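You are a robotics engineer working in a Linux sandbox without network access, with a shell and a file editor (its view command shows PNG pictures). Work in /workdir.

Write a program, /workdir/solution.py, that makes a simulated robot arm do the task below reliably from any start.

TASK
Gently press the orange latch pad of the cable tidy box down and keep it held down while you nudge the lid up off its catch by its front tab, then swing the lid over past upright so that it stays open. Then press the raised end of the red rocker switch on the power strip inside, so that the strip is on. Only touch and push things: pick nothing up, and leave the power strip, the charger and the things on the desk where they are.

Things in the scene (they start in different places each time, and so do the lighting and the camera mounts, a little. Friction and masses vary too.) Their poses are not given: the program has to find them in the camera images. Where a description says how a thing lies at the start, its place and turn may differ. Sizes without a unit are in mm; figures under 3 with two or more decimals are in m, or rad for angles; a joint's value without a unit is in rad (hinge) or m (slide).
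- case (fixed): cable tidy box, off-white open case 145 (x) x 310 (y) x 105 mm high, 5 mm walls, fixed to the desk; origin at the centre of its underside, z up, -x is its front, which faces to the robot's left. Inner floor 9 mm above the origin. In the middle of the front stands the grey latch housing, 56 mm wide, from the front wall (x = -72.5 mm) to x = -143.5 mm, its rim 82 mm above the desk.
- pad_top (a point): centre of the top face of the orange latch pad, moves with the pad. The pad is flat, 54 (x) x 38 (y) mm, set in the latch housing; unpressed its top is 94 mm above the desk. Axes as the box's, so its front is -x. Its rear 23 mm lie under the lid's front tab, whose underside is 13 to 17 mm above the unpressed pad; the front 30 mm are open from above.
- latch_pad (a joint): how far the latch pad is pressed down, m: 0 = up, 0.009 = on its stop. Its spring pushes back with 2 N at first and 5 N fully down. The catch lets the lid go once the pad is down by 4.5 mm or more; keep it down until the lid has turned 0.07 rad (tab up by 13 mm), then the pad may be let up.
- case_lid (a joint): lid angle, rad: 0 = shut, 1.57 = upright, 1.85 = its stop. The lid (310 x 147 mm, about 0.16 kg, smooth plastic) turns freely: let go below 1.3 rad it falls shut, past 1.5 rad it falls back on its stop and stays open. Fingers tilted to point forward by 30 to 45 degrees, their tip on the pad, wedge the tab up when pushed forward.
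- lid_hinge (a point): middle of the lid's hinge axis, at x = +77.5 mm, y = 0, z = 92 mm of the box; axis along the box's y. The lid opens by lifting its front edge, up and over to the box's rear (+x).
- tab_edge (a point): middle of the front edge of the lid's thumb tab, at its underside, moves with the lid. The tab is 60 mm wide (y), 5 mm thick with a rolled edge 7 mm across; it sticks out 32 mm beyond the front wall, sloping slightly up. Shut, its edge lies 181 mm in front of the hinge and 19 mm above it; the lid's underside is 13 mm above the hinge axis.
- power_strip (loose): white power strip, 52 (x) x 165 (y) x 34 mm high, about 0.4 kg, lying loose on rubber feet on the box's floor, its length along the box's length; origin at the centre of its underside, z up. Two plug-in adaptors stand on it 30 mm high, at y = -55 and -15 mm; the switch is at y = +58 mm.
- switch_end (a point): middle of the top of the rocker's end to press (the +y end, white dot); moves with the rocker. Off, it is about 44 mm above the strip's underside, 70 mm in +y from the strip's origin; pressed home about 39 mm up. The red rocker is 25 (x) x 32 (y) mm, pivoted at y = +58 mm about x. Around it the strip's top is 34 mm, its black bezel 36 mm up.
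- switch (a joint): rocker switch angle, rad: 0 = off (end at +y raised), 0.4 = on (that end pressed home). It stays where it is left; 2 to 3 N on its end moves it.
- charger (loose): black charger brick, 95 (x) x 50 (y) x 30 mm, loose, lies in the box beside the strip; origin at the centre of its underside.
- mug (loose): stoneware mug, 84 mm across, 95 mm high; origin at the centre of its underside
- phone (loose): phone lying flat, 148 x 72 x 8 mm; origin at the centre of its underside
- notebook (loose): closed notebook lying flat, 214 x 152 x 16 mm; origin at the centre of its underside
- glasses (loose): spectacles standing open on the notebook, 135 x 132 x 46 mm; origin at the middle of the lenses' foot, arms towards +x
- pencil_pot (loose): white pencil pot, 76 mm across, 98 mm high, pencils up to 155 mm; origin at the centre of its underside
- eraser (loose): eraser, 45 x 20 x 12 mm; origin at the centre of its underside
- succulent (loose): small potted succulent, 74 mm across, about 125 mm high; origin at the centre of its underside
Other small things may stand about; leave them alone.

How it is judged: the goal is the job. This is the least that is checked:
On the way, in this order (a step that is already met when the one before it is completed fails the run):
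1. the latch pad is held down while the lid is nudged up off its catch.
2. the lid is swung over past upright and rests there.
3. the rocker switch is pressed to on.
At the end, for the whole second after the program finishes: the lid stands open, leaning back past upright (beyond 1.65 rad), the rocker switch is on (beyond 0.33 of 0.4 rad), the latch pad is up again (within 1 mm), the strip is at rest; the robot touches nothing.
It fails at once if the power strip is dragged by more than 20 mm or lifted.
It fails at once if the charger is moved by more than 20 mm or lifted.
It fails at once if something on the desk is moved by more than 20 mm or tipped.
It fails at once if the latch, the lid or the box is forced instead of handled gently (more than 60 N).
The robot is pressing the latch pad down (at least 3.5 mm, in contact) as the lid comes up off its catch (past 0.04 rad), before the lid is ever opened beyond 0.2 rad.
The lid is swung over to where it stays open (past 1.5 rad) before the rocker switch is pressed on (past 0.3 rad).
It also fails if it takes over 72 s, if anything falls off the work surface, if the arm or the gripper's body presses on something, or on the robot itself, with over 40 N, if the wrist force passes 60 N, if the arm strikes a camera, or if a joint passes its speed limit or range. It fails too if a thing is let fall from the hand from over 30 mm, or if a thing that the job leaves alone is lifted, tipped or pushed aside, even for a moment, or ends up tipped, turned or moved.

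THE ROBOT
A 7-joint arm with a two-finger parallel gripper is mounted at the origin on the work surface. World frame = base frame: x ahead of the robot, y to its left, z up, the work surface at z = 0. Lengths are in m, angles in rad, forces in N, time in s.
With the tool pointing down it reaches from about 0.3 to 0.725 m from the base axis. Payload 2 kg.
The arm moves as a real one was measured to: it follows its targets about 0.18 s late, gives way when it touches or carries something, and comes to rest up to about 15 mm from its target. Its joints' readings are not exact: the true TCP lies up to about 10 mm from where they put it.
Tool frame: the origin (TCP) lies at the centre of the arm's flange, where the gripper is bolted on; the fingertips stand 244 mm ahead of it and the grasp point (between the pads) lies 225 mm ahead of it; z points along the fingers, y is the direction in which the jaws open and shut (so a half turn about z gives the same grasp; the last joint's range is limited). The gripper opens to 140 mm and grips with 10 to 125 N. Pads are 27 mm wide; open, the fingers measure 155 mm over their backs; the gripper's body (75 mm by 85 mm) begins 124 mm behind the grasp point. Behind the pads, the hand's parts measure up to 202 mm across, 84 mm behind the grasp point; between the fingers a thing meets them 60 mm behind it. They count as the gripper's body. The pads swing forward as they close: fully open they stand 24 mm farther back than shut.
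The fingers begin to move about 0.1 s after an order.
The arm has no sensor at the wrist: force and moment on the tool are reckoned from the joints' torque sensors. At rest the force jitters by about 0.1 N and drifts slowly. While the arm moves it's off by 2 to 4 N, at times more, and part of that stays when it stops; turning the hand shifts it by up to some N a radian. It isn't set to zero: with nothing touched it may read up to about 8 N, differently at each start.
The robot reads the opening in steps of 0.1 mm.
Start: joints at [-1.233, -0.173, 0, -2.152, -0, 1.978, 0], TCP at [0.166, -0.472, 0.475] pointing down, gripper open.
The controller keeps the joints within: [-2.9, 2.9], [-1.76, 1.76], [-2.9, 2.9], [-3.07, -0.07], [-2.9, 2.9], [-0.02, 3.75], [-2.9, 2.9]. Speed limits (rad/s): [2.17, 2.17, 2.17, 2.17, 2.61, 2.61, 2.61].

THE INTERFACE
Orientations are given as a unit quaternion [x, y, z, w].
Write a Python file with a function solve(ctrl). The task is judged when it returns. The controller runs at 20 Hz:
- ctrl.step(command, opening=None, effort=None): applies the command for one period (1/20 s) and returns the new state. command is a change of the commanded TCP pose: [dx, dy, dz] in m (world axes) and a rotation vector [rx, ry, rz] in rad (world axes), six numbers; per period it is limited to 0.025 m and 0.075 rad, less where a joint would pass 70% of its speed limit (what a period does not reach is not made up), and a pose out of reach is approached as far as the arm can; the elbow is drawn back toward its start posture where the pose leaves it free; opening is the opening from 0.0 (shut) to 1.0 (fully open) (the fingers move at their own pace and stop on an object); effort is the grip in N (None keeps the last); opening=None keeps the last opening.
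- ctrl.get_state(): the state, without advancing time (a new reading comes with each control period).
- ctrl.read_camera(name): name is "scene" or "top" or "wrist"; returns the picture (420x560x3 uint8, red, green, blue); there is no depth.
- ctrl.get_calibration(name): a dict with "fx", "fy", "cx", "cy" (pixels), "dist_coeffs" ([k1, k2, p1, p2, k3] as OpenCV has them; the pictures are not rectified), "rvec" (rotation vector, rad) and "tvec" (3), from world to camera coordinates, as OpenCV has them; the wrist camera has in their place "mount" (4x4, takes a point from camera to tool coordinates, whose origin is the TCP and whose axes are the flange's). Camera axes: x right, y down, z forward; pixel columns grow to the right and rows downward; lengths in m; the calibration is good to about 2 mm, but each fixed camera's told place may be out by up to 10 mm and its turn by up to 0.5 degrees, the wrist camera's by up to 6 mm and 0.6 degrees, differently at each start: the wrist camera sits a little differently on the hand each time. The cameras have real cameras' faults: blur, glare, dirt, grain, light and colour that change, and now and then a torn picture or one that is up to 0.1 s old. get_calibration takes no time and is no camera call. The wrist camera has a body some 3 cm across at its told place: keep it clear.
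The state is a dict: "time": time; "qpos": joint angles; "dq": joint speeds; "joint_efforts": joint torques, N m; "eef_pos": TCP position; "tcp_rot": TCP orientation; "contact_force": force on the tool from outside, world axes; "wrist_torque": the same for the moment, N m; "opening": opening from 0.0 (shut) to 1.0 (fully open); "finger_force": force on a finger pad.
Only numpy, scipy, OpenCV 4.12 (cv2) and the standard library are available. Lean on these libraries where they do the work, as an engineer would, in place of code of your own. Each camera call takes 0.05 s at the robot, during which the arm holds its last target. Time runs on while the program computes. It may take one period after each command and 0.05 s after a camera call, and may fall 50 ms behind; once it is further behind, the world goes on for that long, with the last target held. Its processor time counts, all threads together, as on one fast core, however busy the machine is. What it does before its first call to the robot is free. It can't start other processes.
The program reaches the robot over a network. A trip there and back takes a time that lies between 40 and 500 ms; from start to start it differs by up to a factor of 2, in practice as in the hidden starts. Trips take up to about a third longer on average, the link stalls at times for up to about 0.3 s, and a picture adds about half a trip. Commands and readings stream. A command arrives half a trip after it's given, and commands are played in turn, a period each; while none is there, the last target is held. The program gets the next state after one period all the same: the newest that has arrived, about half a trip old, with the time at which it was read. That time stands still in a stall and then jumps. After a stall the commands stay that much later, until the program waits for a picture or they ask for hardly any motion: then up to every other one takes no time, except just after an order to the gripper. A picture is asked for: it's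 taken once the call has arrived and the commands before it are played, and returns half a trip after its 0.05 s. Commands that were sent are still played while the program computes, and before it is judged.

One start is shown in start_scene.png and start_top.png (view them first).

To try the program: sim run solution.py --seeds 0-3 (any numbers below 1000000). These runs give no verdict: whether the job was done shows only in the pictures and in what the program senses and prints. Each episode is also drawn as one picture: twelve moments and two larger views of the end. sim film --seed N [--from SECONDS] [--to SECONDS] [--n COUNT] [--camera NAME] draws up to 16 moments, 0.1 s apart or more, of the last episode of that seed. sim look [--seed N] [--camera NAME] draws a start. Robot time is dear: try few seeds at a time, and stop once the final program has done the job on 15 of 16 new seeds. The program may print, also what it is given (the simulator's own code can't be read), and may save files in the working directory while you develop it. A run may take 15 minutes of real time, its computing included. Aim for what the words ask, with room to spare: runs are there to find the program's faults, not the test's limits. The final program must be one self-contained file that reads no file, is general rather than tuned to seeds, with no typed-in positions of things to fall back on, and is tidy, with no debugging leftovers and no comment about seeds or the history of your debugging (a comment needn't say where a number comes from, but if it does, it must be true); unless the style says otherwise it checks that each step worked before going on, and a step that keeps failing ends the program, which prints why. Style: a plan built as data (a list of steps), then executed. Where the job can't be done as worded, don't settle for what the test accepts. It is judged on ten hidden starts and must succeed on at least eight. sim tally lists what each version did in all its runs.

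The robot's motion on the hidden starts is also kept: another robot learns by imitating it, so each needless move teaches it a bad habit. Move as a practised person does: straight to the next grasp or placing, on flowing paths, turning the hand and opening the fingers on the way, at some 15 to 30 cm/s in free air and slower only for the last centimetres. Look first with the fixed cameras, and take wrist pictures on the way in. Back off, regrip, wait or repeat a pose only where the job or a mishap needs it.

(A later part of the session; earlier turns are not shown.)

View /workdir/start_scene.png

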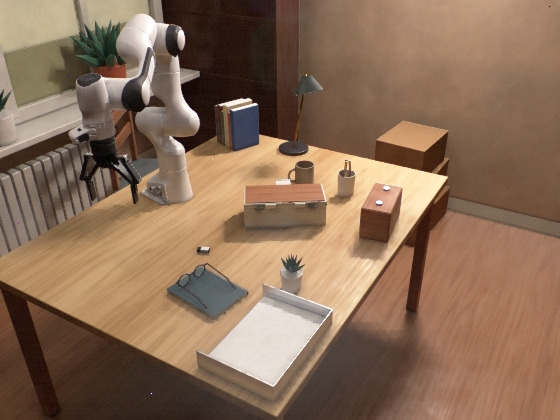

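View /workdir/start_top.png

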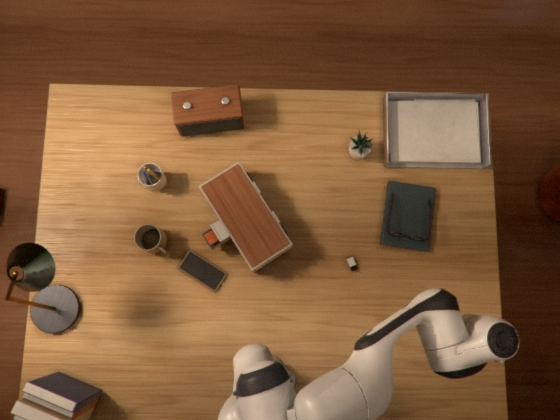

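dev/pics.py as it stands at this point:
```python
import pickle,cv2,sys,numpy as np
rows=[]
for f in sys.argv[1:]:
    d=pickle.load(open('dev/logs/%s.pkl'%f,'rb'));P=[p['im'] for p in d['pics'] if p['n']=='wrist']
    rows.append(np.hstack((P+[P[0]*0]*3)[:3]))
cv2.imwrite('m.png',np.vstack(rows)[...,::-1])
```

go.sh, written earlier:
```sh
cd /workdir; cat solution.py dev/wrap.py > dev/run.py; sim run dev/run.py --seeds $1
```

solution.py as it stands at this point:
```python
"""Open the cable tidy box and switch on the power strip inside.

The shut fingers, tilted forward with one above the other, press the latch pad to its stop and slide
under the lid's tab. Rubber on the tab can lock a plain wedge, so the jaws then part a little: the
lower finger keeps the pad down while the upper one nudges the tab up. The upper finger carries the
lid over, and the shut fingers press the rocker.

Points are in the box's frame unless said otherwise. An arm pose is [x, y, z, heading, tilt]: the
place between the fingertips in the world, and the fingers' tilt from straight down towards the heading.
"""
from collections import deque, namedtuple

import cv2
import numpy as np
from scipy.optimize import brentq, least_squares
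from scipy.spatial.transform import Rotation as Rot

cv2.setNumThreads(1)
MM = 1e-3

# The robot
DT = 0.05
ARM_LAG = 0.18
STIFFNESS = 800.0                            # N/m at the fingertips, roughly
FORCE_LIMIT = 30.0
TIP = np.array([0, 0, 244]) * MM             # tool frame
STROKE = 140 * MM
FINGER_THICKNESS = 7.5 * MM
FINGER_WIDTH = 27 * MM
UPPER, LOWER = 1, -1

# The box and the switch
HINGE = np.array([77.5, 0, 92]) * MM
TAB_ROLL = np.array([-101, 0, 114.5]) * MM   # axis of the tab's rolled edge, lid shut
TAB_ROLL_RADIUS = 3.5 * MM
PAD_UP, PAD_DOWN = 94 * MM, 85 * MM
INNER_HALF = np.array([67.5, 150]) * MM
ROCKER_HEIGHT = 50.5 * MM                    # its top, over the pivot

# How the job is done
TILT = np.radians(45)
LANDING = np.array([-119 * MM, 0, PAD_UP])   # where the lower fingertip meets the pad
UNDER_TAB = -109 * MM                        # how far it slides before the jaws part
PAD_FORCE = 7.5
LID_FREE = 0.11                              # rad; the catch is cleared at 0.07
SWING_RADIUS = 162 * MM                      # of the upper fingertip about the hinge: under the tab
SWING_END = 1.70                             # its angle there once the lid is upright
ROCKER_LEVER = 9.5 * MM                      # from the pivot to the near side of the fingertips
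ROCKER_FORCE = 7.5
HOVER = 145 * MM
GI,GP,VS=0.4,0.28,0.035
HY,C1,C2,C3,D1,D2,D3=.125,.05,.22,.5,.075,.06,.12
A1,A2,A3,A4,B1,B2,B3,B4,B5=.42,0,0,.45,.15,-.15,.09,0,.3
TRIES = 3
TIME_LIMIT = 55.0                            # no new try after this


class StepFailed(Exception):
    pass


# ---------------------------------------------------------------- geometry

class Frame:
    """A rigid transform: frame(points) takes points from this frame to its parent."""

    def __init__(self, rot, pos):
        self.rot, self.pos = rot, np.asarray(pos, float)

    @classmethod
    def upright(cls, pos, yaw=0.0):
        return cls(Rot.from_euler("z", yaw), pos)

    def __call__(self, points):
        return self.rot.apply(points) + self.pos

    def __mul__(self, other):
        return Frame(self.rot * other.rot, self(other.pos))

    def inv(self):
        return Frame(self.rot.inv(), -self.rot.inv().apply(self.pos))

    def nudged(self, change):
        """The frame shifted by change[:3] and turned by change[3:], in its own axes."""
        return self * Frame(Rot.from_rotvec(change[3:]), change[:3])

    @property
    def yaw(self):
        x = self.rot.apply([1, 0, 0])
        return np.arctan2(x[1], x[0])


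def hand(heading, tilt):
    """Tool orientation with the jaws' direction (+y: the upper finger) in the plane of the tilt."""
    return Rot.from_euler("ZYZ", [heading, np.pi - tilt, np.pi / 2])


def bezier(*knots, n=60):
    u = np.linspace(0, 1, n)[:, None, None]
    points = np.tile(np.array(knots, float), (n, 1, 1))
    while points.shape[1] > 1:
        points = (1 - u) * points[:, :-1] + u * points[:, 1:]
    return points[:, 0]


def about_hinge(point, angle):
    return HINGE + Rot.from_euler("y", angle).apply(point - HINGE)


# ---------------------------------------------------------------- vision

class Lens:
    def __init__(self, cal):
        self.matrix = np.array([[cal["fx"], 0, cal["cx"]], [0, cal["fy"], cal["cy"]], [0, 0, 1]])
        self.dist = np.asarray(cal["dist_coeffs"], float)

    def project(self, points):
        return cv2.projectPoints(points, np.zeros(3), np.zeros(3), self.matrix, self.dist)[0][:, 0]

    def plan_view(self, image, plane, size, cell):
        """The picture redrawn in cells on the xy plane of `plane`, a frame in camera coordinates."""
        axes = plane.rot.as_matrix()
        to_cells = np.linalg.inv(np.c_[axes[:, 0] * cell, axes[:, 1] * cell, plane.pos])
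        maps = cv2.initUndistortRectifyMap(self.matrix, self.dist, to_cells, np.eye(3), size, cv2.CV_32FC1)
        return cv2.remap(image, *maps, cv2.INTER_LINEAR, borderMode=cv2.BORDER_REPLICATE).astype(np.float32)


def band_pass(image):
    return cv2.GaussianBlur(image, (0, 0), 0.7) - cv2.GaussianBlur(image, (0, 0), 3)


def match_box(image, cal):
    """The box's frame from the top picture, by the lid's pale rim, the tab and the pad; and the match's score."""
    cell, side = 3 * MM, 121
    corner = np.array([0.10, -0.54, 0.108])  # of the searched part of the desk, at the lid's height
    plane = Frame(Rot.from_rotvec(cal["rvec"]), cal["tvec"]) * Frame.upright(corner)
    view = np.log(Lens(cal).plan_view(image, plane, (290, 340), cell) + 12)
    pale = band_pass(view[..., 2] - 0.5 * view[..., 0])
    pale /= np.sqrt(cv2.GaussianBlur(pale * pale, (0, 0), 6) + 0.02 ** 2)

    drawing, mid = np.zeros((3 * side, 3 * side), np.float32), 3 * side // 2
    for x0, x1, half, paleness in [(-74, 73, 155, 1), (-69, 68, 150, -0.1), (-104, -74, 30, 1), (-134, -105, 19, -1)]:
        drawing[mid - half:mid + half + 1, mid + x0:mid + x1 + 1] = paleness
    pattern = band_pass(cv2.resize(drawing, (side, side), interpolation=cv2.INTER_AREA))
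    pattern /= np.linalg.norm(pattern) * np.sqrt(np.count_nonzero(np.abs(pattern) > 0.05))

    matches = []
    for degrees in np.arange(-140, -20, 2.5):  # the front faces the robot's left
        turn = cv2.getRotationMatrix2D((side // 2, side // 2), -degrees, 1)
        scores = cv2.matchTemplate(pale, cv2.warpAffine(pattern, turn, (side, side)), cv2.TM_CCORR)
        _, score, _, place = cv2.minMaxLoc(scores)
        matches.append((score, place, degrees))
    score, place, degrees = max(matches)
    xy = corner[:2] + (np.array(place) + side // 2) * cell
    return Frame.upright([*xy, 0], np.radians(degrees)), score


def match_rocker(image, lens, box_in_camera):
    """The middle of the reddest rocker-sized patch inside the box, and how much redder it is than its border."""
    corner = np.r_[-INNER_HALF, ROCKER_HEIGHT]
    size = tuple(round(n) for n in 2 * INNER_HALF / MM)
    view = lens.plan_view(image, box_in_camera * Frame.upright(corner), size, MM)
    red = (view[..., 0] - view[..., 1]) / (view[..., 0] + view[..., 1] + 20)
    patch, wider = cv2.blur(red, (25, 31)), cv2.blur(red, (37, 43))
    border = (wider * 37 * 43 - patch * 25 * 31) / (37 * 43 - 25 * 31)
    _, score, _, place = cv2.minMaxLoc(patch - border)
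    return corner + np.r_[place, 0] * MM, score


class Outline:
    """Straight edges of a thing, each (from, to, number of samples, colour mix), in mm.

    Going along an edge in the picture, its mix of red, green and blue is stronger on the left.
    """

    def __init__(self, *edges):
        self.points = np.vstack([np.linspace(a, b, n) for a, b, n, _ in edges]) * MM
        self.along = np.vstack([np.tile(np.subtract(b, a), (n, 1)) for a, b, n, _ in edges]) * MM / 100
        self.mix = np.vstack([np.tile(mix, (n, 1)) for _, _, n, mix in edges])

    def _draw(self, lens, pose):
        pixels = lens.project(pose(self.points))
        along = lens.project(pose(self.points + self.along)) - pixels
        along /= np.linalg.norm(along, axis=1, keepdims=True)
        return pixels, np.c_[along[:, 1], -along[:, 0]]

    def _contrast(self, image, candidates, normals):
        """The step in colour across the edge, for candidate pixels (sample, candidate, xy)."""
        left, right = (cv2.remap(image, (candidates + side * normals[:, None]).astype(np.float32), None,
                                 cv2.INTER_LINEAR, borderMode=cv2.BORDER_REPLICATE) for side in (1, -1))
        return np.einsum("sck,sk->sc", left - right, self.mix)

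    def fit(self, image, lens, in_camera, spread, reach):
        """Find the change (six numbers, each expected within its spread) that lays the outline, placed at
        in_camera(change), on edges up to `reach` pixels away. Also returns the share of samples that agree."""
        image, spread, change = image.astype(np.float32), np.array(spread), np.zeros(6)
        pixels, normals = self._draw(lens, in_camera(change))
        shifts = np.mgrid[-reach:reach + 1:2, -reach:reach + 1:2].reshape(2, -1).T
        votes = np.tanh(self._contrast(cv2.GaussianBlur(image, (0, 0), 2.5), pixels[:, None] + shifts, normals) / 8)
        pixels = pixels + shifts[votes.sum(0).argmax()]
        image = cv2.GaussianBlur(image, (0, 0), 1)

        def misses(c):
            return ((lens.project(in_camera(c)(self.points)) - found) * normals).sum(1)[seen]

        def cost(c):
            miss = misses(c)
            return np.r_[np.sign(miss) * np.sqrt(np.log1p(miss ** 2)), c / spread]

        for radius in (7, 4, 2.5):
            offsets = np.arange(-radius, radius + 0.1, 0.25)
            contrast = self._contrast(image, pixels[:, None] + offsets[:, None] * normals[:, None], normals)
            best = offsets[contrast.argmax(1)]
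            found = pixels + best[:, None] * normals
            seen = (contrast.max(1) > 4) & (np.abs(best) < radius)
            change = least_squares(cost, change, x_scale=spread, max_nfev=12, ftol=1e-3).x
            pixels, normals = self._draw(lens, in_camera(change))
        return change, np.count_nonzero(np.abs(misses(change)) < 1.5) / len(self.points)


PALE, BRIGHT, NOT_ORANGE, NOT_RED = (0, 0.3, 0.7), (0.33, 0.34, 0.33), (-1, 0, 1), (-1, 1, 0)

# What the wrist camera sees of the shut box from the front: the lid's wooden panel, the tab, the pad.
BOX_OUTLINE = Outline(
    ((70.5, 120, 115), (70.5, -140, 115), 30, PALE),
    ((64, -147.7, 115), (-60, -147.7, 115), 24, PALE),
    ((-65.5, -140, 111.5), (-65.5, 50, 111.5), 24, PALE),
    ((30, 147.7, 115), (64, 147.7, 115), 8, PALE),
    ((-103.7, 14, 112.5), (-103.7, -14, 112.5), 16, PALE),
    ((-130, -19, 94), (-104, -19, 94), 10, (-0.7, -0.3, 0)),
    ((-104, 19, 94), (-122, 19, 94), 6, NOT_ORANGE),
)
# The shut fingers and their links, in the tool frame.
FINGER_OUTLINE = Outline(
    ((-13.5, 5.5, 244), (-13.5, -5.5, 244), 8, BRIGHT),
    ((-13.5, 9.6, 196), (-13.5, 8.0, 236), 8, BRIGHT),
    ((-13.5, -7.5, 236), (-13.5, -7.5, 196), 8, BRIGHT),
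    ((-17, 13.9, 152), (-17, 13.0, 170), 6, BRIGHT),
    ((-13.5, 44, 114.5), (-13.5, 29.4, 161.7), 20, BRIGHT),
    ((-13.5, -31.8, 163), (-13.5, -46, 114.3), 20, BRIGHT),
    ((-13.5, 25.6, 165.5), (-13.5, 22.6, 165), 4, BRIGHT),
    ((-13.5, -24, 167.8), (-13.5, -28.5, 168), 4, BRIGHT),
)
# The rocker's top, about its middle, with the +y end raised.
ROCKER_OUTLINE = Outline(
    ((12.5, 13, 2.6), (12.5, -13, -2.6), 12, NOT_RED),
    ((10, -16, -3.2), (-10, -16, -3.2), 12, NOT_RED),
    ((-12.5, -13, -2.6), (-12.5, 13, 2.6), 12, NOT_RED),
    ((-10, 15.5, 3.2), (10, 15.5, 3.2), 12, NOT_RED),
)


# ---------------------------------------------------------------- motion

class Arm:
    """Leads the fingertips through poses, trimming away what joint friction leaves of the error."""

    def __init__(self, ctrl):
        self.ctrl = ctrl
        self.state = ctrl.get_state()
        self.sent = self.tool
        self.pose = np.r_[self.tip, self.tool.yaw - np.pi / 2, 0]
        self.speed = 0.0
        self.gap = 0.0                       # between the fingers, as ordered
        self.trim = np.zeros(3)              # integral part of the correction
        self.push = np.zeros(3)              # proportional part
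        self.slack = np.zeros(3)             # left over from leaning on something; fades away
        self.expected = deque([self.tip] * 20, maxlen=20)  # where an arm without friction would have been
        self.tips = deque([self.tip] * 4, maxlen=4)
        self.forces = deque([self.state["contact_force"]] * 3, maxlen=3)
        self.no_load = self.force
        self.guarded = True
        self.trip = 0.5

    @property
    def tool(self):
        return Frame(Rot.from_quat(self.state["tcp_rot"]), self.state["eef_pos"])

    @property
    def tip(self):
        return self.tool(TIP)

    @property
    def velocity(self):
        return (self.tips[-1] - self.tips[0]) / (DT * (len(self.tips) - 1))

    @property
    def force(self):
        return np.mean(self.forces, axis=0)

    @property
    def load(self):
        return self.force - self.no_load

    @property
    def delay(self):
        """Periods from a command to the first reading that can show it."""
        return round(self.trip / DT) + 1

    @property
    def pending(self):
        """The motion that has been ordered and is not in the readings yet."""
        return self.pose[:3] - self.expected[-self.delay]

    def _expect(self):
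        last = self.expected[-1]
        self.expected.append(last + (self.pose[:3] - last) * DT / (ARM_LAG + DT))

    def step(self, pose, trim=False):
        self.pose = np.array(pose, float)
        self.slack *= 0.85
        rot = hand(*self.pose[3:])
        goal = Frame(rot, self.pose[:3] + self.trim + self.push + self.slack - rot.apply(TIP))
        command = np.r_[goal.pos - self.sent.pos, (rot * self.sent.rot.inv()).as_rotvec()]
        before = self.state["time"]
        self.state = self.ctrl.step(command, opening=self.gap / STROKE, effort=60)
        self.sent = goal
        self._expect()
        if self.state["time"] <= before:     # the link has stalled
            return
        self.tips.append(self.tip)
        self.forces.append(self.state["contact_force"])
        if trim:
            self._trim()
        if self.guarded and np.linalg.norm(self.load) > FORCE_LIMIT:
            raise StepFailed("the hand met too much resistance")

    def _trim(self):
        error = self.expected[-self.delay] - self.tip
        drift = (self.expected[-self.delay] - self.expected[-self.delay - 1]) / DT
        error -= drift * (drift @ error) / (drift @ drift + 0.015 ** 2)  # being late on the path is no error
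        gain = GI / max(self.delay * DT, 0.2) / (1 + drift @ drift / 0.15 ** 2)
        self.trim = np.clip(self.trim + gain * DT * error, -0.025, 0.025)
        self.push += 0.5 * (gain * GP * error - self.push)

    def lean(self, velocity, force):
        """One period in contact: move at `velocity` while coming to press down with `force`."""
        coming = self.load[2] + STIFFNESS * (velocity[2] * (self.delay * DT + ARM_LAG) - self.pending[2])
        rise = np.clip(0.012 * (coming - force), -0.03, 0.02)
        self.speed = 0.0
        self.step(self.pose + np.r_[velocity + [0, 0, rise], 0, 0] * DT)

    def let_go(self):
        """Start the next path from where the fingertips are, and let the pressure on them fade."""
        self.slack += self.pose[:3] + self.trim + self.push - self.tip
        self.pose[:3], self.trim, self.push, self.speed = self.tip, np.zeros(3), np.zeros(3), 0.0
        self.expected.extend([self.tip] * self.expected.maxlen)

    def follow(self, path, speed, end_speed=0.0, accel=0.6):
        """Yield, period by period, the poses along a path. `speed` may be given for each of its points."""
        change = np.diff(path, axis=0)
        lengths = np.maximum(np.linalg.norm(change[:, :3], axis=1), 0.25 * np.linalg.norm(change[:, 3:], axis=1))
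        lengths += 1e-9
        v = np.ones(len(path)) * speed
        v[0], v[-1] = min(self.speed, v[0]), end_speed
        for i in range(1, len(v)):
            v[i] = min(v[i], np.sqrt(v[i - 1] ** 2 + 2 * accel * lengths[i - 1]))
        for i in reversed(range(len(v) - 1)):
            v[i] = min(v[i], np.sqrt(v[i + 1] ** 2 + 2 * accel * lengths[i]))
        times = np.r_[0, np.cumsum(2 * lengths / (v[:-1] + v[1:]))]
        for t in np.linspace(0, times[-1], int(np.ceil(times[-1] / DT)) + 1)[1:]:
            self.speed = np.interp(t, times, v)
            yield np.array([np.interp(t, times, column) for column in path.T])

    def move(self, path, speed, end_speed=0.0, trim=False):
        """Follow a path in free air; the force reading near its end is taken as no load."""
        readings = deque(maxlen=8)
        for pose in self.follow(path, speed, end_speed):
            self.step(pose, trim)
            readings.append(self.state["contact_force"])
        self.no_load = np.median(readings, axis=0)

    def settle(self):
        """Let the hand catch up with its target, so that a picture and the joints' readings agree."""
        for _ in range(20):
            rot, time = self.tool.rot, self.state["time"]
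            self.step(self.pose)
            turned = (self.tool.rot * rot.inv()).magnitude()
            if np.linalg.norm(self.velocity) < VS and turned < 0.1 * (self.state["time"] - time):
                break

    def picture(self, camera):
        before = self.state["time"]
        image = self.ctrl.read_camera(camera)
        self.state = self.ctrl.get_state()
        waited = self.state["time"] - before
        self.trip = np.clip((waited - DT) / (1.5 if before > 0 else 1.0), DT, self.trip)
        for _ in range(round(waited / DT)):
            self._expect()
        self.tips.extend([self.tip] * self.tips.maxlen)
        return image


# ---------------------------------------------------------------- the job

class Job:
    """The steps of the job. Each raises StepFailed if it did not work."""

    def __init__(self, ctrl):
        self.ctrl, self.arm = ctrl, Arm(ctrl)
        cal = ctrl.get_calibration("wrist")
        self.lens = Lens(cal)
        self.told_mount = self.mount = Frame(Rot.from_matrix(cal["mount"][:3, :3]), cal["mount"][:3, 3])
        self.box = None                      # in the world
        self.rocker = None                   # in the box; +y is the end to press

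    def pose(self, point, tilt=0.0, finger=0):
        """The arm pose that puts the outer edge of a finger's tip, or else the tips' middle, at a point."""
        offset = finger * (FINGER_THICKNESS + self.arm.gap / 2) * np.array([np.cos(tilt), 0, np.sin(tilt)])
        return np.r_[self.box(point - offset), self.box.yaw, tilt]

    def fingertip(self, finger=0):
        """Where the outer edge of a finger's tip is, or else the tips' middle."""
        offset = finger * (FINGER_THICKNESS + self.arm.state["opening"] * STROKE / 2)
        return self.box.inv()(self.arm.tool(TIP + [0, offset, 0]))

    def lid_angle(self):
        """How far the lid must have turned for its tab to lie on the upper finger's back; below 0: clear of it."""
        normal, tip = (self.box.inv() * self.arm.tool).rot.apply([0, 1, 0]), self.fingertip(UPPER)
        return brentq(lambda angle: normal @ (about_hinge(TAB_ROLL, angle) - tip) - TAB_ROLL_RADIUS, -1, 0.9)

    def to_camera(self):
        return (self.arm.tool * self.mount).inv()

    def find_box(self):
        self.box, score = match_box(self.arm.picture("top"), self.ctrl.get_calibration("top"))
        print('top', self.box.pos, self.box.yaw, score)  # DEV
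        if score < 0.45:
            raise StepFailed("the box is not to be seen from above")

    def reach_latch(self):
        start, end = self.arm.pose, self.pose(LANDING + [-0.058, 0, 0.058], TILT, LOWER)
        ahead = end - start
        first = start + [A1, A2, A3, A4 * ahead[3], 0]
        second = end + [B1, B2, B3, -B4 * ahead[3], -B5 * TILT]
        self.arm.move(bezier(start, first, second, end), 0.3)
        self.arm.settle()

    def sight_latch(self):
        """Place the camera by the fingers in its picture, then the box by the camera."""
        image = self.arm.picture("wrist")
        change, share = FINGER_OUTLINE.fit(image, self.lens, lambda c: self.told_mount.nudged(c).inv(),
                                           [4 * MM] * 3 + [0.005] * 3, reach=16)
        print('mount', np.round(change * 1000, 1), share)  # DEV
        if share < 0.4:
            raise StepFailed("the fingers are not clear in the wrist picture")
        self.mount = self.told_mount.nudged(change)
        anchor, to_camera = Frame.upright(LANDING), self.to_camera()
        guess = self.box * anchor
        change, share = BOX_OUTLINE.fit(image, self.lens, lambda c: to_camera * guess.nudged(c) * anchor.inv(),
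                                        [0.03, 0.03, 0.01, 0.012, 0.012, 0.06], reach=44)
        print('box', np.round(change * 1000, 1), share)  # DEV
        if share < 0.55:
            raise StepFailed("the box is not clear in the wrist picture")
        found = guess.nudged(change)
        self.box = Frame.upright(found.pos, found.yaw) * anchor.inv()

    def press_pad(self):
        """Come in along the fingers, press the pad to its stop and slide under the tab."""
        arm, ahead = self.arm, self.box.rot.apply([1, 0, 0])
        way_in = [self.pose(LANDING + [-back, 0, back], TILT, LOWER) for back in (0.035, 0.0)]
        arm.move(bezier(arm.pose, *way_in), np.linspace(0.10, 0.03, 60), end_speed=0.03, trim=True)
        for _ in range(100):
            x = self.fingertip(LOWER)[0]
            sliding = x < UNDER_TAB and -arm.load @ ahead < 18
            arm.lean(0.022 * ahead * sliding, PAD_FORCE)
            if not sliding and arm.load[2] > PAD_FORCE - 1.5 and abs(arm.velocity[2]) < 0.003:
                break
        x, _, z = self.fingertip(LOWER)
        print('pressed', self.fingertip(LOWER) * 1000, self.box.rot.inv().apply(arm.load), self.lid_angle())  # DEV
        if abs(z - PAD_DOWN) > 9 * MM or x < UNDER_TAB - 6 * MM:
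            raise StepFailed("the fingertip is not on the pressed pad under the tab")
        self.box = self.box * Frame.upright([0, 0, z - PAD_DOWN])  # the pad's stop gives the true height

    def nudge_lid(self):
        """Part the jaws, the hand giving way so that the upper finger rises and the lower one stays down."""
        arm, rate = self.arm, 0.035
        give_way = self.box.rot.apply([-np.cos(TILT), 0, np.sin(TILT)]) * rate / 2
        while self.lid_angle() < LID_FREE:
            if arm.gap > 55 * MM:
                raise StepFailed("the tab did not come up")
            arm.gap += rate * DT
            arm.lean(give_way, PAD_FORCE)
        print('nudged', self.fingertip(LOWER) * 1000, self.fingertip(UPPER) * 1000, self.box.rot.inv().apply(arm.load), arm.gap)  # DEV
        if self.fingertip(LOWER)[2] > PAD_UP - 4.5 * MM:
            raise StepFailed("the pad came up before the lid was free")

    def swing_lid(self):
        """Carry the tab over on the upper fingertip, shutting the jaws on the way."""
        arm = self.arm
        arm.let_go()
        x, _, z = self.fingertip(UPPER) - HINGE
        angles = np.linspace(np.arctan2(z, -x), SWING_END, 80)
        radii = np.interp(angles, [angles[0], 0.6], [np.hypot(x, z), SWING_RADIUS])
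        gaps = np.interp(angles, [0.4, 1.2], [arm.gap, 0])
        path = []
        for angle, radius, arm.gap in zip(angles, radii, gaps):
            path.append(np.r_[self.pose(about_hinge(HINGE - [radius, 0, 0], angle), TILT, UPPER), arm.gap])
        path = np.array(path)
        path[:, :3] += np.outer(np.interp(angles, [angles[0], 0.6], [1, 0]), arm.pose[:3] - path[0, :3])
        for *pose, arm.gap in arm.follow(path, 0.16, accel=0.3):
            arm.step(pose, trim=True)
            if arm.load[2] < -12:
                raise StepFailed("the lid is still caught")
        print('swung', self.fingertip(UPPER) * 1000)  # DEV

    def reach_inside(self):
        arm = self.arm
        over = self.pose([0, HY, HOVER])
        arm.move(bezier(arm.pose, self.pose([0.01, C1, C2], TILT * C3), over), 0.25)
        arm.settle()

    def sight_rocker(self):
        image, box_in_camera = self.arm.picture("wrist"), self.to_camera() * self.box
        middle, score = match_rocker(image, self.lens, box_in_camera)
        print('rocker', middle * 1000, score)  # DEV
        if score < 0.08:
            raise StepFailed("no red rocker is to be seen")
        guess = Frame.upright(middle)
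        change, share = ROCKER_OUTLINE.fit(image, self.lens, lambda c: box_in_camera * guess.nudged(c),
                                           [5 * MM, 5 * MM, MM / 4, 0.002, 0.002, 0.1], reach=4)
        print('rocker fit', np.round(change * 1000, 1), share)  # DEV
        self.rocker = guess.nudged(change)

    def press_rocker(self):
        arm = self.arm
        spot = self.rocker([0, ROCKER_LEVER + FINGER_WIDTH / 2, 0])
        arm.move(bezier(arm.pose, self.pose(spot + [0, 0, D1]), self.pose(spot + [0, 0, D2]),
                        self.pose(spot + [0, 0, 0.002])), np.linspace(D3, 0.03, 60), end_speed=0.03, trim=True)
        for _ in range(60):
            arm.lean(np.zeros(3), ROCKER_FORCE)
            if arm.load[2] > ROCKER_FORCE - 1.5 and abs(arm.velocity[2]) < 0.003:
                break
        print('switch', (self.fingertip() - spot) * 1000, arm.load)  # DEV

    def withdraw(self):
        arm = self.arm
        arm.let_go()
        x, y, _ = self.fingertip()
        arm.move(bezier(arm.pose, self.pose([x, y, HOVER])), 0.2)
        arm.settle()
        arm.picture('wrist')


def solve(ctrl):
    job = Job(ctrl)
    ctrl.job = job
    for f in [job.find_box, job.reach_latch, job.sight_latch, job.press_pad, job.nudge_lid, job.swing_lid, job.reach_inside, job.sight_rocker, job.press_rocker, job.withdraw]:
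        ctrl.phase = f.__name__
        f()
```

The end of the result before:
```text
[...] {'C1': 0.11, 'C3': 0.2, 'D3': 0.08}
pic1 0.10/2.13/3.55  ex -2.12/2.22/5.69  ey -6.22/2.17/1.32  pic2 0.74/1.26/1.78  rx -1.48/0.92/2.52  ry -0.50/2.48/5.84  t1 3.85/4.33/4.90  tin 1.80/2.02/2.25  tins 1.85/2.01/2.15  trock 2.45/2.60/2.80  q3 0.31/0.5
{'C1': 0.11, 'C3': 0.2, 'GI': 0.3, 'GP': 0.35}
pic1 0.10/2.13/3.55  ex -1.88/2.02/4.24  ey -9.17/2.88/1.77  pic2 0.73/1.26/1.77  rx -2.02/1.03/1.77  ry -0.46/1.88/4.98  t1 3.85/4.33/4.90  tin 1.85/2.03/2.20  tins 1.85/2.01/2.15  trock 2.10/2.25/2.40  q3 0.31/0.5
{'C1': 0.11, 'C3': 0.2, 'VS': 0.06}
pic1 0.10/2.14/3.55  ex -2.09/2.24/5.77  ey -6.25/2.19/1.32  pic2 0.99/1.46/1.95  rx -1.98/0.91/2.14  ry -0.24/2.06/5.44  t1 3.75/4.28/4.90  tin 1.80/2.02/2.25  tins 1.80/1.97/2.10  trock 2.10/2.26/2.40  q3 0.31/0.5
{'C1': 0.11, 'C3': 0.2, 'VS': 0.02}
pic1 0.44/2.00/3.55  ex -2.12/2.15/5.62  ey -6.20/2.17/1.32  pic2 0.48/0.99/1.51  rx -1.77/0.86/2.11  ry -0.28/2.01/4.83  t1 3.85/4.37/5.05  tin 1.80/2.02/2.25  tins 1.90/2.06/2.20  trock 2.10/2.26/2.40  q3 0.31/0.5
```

```bash
cd /workdir; python3 - <<'E'
import re
s=open('solution.py').read()
s=re.sub(r"GI,GP,VS=.*\nHY.*\nA1.*\n","",s)
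s=s.replace("gain = GI /","gain = 0.4 /").replace("gain * GP * error","0.28 * gain * error").replace("< VS and","< 0.03 and")
s=s.replace('''        ahead = end - start
        first = start + [A1, A2, A3, A4 * ahead[3], 0]
        second = end + [B1, B2, B3, -B4 * ahead[3], -B5 * TILT]
        self.arm.move(bezier(start, first, second, end), 0.3)''','''        outward = start + [0.42, 0, 0, 0.45 * (end - start)[3], 0]
        over = end + [0.15, -0.15, 0.10, 0, -0.3 * TILT]
        self.arm.move(bezier(start, outward, over, end), 0.3)''')
s=s.replace('''    def reach_latch(self):
        start, end = self.arm.pose, self.pose(LANDING + [-0.058, 0, 0.058], TILT, LOWER)''','''    def before_latch(self, distance=0.058):
        return self.pose(LANDING + [-distance, 0, distance], TILT, LOWER)

    def reach_latch(self):
        """Sweep round in an arc wide enough for the elbow to stay up."""
        start, end = self.arm.pose, self.before_latch()''')
s=s.replace('''        way_in = [self.pose(LANDING + [-back, 0, back], TILT, LOWER) for back in (0.035, 0.0)]
        arm.move(bezier(arm.pose, *way_in), np.linspace(0.10, 0.03, 60), end_speed=0.03, trim=True)''','''        way_in = bezier(arm.pose, self.before_latch(0.035), self.before_latch(0))
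        arm.move(way_in, np.linspace(0.10, 0.03, len(way_in)), end_speed=0.03, trim=True)''')
s=s.replace('''        before = self.state["time"]
        image = self.ctrl.read_camera(camera)
        self.state = self.ctrl.get_state()
''','''        """A picture, and the tool's frame when it was taken: between the readings before and after it."""
        before, earlier = self.state["time"], self.tool
        image = self.ctrl.read_camera(camera)
        self.state = self.ctrl.get_state()
        moved = earlier.inv() * self.tool
''').replace("        return image\n","        return image, earlier.nudged(0.7 * np.r_[moved.pos, moved.rot.as_rotvec()])\n")
s=s.replace('''    def to_camera(self):
        return (self.arm.tool * self.mount).inv()

''','''    def refit_box(self, outline, image, tool, anchor, spread, reach):
        """The box's frame fitted to a wrist picture, true at `anchor`; and the share of the outline that agrees."""
        to_camera, anchor = (tool * self.mount).inv(), Frame.upright(anchor)
        guess = self.box * anchor
        change, share = outline.fit(image, self.lens, lambda c: to_camera * guess.nudged(c) * anchor.inv(),
                                    spread, reach)
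        print('box', np.round(change * 1000, 1), share)  # DEV
        found = guess.nudged(change)
        return Frame.upright(found.pos, found.yaw) * anchor.inv(), share

''')
s=s.replace('match_box(self.arm.picture("top"), ','match_box(self.arm.picture("top")[0], ')
s=s.replace('''        image = self.arm.picture("wrist")
        change''','''        image, tool = self.arm.picture("wrist")
        change''')
a=s.index("        anchor, to_camera = Frame.upright(LANDING)"); b=s.index("    def press_pad")
s=s[:a]+'''        box, share = self.refit_box(BOX_OUTLINE, image, tool, LANDING, [0.03, 0.03, 0.01, 0.008, 0.008, 0.06], 44)
        if share < 0.5:
            raise StepFailed("the box is not clear in the wrist picture")
        self.box = box

'''+s[b:]
s=s.replace("# The shut fingers and their links",'''# The rim of the open box at its +y end, from inside and from outside.
RIM_OUTLINE = Outline(
    ((67.5, 20, 105), (67.5, 145, 105), 16, BRIGHT),
    ((72.5, 150, 105), (72.5, 100, 105), 8, PALE),
    ((-67.5, 145, 105), (-67.5, 30, 105), 16, BRIGHT),
    ((-72.5, 40, 105), (-72.5, 150, 105), 16, PALE),
    ((63, 150, 105), (26, 150, 105), 8, BRIGHT),
    ((26, 155, 105), (68, 155, 105), 8, PALE),
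    ((-26, 150, 105), (-63, 150, 105), 8, BRIGHT),
    ((-68, 155, 105), (-26, 155, 105), 8, PALE),
)
# The shut fingers and their links''')
s=s.replace('''        over = self.pose([0, HY, HOVER])
        arm.move(bezier(arm.pose, self.pose([0.01, C1, C2], TILT * C3), over), 0.25)''','''        arm.move(bezier(arm.pose, self.pose([0.01, 0.07, 0.22], 0.4 * TILT), self.pose(OVER_STRIP)), 0.25)''')
s=s.replace("HOVER = 145 * MM","OVER_STRIP = np.array([0, 130, 145]) * MM    # from where the fingers look into the box").replace("[x, y, HOVER]","[x, y, OVER_STRIP[2]]")
s=s.replace('''        image, box_in_camera = self.arm.picture("wrist"), self.to_camera() * self.box
''','''        image, tool = self.arm.picture("wrist")
        box, share = self.refit_box(RIM_OUTLINE, image, tool, [0, 0.11, 0.06], [0.01, 0.01, 0.006, 0.008, 0.008, 0.02], 24)
        if share > 0.5:
            self.box = box
        box_in_camera = (tool * self.mount).inv() * self.box
''')
s=s.replace('''        arm.move(bezier(arm.pose, self.pose(spot + [0, 0, D1]), self.pose(spot + [0, 0, D2]),
                        self.pose(spot + [0, 0, 0.002])), np.linspace(D3, 0.03, 60), end_speed=0.03, trim=True)''','''        spot[1] = min(spot[1], INNER_HALF[1] - FINGER_WIDTH / 2 - 4 * MM)
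        way_in = bezier(arm.pose, *(self.pose(spot + [0, 0, height]) for height in (0.075, 0.06, 0.0)))
        arm.move(way_in, np.linspace(0.12, 0.03, len(way_in)), end_speed=0.03, trim=True)''').replace("ROCKER_FORCE = 7.5","ROCKER_FORCE = 9.0")
open('solution.py','w').write(s)
E
sh dev/go.sh 0; sh dev/go.sh 6; sh dev/go.sh 9;  sh dev/go.sh 11; python3 dev/pics.py $(ls -tr dev/logs | tail -4 | sed 's/.pkl//')
```

View /workdir/m.png

```text
seed 0: ran (14.59 s, 0.13 s of it while the program computed)
  peaks (forces smoothed over 0.04 s; joint_speed as a share of its limit): {'wrist_N': 26.09, 'joint_speed': 0.43}
  printed:
    top [ 0.457 -0.006  0.   ] -1.4835298641951802 0.8041303157806396
    mount [-1.7 -1.7 -0.1 10.4 -1.7 -1.9] 0.8076923076923077
    box [ -1.    7.4  10.   10.  -16.  -17.4] 0.847457627118644
    pressed [-103.64226787    1.90924865   79.59231045] [-4.68548503  0.83285564  6.07064418] -0.058004653121926396
    nudged [-106.4601135     2.08634595   84.69644756] [-79.02187501   0.72646478 112.79953978] [ 2.28031913 -0.60829318  6.21782194] 0.033250000000000016
    swung [ 73.01766942  -2.47482771 251.49700038]
    box [-1.1  2.4 -8.1 -0.  -1.3 -5.9] 0.2159090909090909
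    rocker [  30.5 -150.    50.5] 0.03835514187812805
    Traceback (most recent call last):
      File "/workdir/dev/run.py", line 588, in solve
        try: _solve(r)
             ~~~~~~^^^
      File "/workdir/dev/run.py", line 569, in solve
        f()
        ~^^
      File "/workdir/dev/run.py", line 536, in sight_rocker
        raise StepFailed("no red rocker is to be seen")
    program.StepFailed: no red rocker is to be seen
    
    LOG /workdir/dev/logs/97499.pkl
seed 0 drawn, picture: /workdir/pics/film_8_0.png
1 run
seed 6: ran (21.78 s, 0.12 s of it while the program computed)
  peaks (forces smoothed over 0.04 s; joint_speed as a share of its limit): {'wrist_N': 31.38, 'joint_speed': 0.42}
  printed:
    top [0.619 0.012 0.   ] -1.2653637076958888 0.8144876956939697
    mount [-2.3  0.4  1.8  9.1 -0.6 -4.6] 0.8846153846153846
    box [ -5.8  14.5  10.5  10.8 -15.2 -14.2] 0.864406779661017
    pressed [-101.57954791    5.49245576   81.12184254] [-4.91845137 -0.12181346  6.47562683] -0.04205455012175134
    nudged [-102.1653661     5.55830136   84.63917612] [-77.62789718   4.52906705 110.54946937] [1.28284411 0.7214338  7.43271709] 0.029750000000000013
    swung [ 80.89863473  -2.15481296 251.59999806]
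    box [19.3 -3.   1.9 -0.2 -5.7  3.5] 0.5568181818181818
    rocker [ 7.5 -7.  50.5] 0.2854406237602234
    rocker fit [-0.1 -0.3  0.1 -0.2 -0.  -2. ] 0.75
    switch [  5.8309663  -10.13575875  -5.37125217] [-19.01298701  -3.77921629   7.69332728]
    LOG /workdir/dev/logs/52336.pkl
seed 6 drawn, picture: /workdir/pics/film_9_6.png
1 run
seed 9: ran (9.16 s, 0.12 s of it while the program computed)
  peaks (forces smoothed over 0.04 s; joint_speed as a share of its limit): {'wrist_N': 10.49, 'joint_speed': 0.38}
  printed:
    top [ 0.538 -0.159  0.   ] -1.0471975511965976 0.7607743144035339
    mount [-1.9  0.1  0.2 -0.6 -5.8 -6.7] 0.9102564102564102
    box [-9.4 -1.8 14.3 -7.1  2.9 -3.1] 0.788135593220339
    pressed [-102.18304517   -0.63045641   75.08557413] [-4.85444036 -3.89141925  7.36005755] -0.07403615572123017
    Traceback (most recent call last):
      File "/workdir/dev/run.py", line 588, in solve
        try: _solve(r)
             ~~~~~~^^^
      File "/workdir/dev/run.py", line 569, in solve
        f()
        ~^^
      File "/workdir/dev/run.py", line 487, in press_pad
        raise StepFailed("the fingertip is not on the pressed pad under the tab")
    program.StepFailed: the fingertip is not on the pressed pad under the tab
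    
    LOG /workdir/dev/logs/15008.pkl
seed 9 drawn, picture: /workdir/pics/film_10_9.png
1 run
seed 11: ran (20.78 s, 0.14 s of it while the program computed)
  peaks (forces smoothed over 0.04 s; joint_speed as a share of its limit): {'wrist_N': 25.16, 'joint_speed': 0.56}
  printed:
    top [ 0.574 -0.174  0.   ] -1.090830782496456 0.7697994112968445
    mount [ -0.5  -2.5  -3.6   6.  -10.5  -9.2] 0.8974358974358975
    box [  5.5  16.4   9.2  12.9 -11.3  17.4] 0.788135593220339
    pressed [-103.39282495    1.23348679   80.87328461] [-2.86694004 -1.89317725  6.22918456] -0.049968603564446816
    nudged [-104.67467029    1.92375641   84.60849629] [-78.79454555   1.6611614  111.32909111] [ 0.58310732 -2.58278335  4.62623855] 0.031500000000000014
    swung [ 74.75388309  -8.49859209 255.5051472 ]
    box [16.6 -3.3  2.  -2.9 -2.1 -7. ] 0.5681818181818182
    rocker [-11.5  -7.   50.5] 0.30084332823753357
    rocker fit [ 0.9  0.4  0.  -0.   0.  44.8] 0.75
    switch [-0.81302673 -6.28999747 -4.81929818] [-8.70496204 -1.98401199  7.63492293]
    LOG /workdir/dev/logs/99770.pkl
seed 11 drawn, picture: /workdir/pics/film_11_11.png
1 run
```

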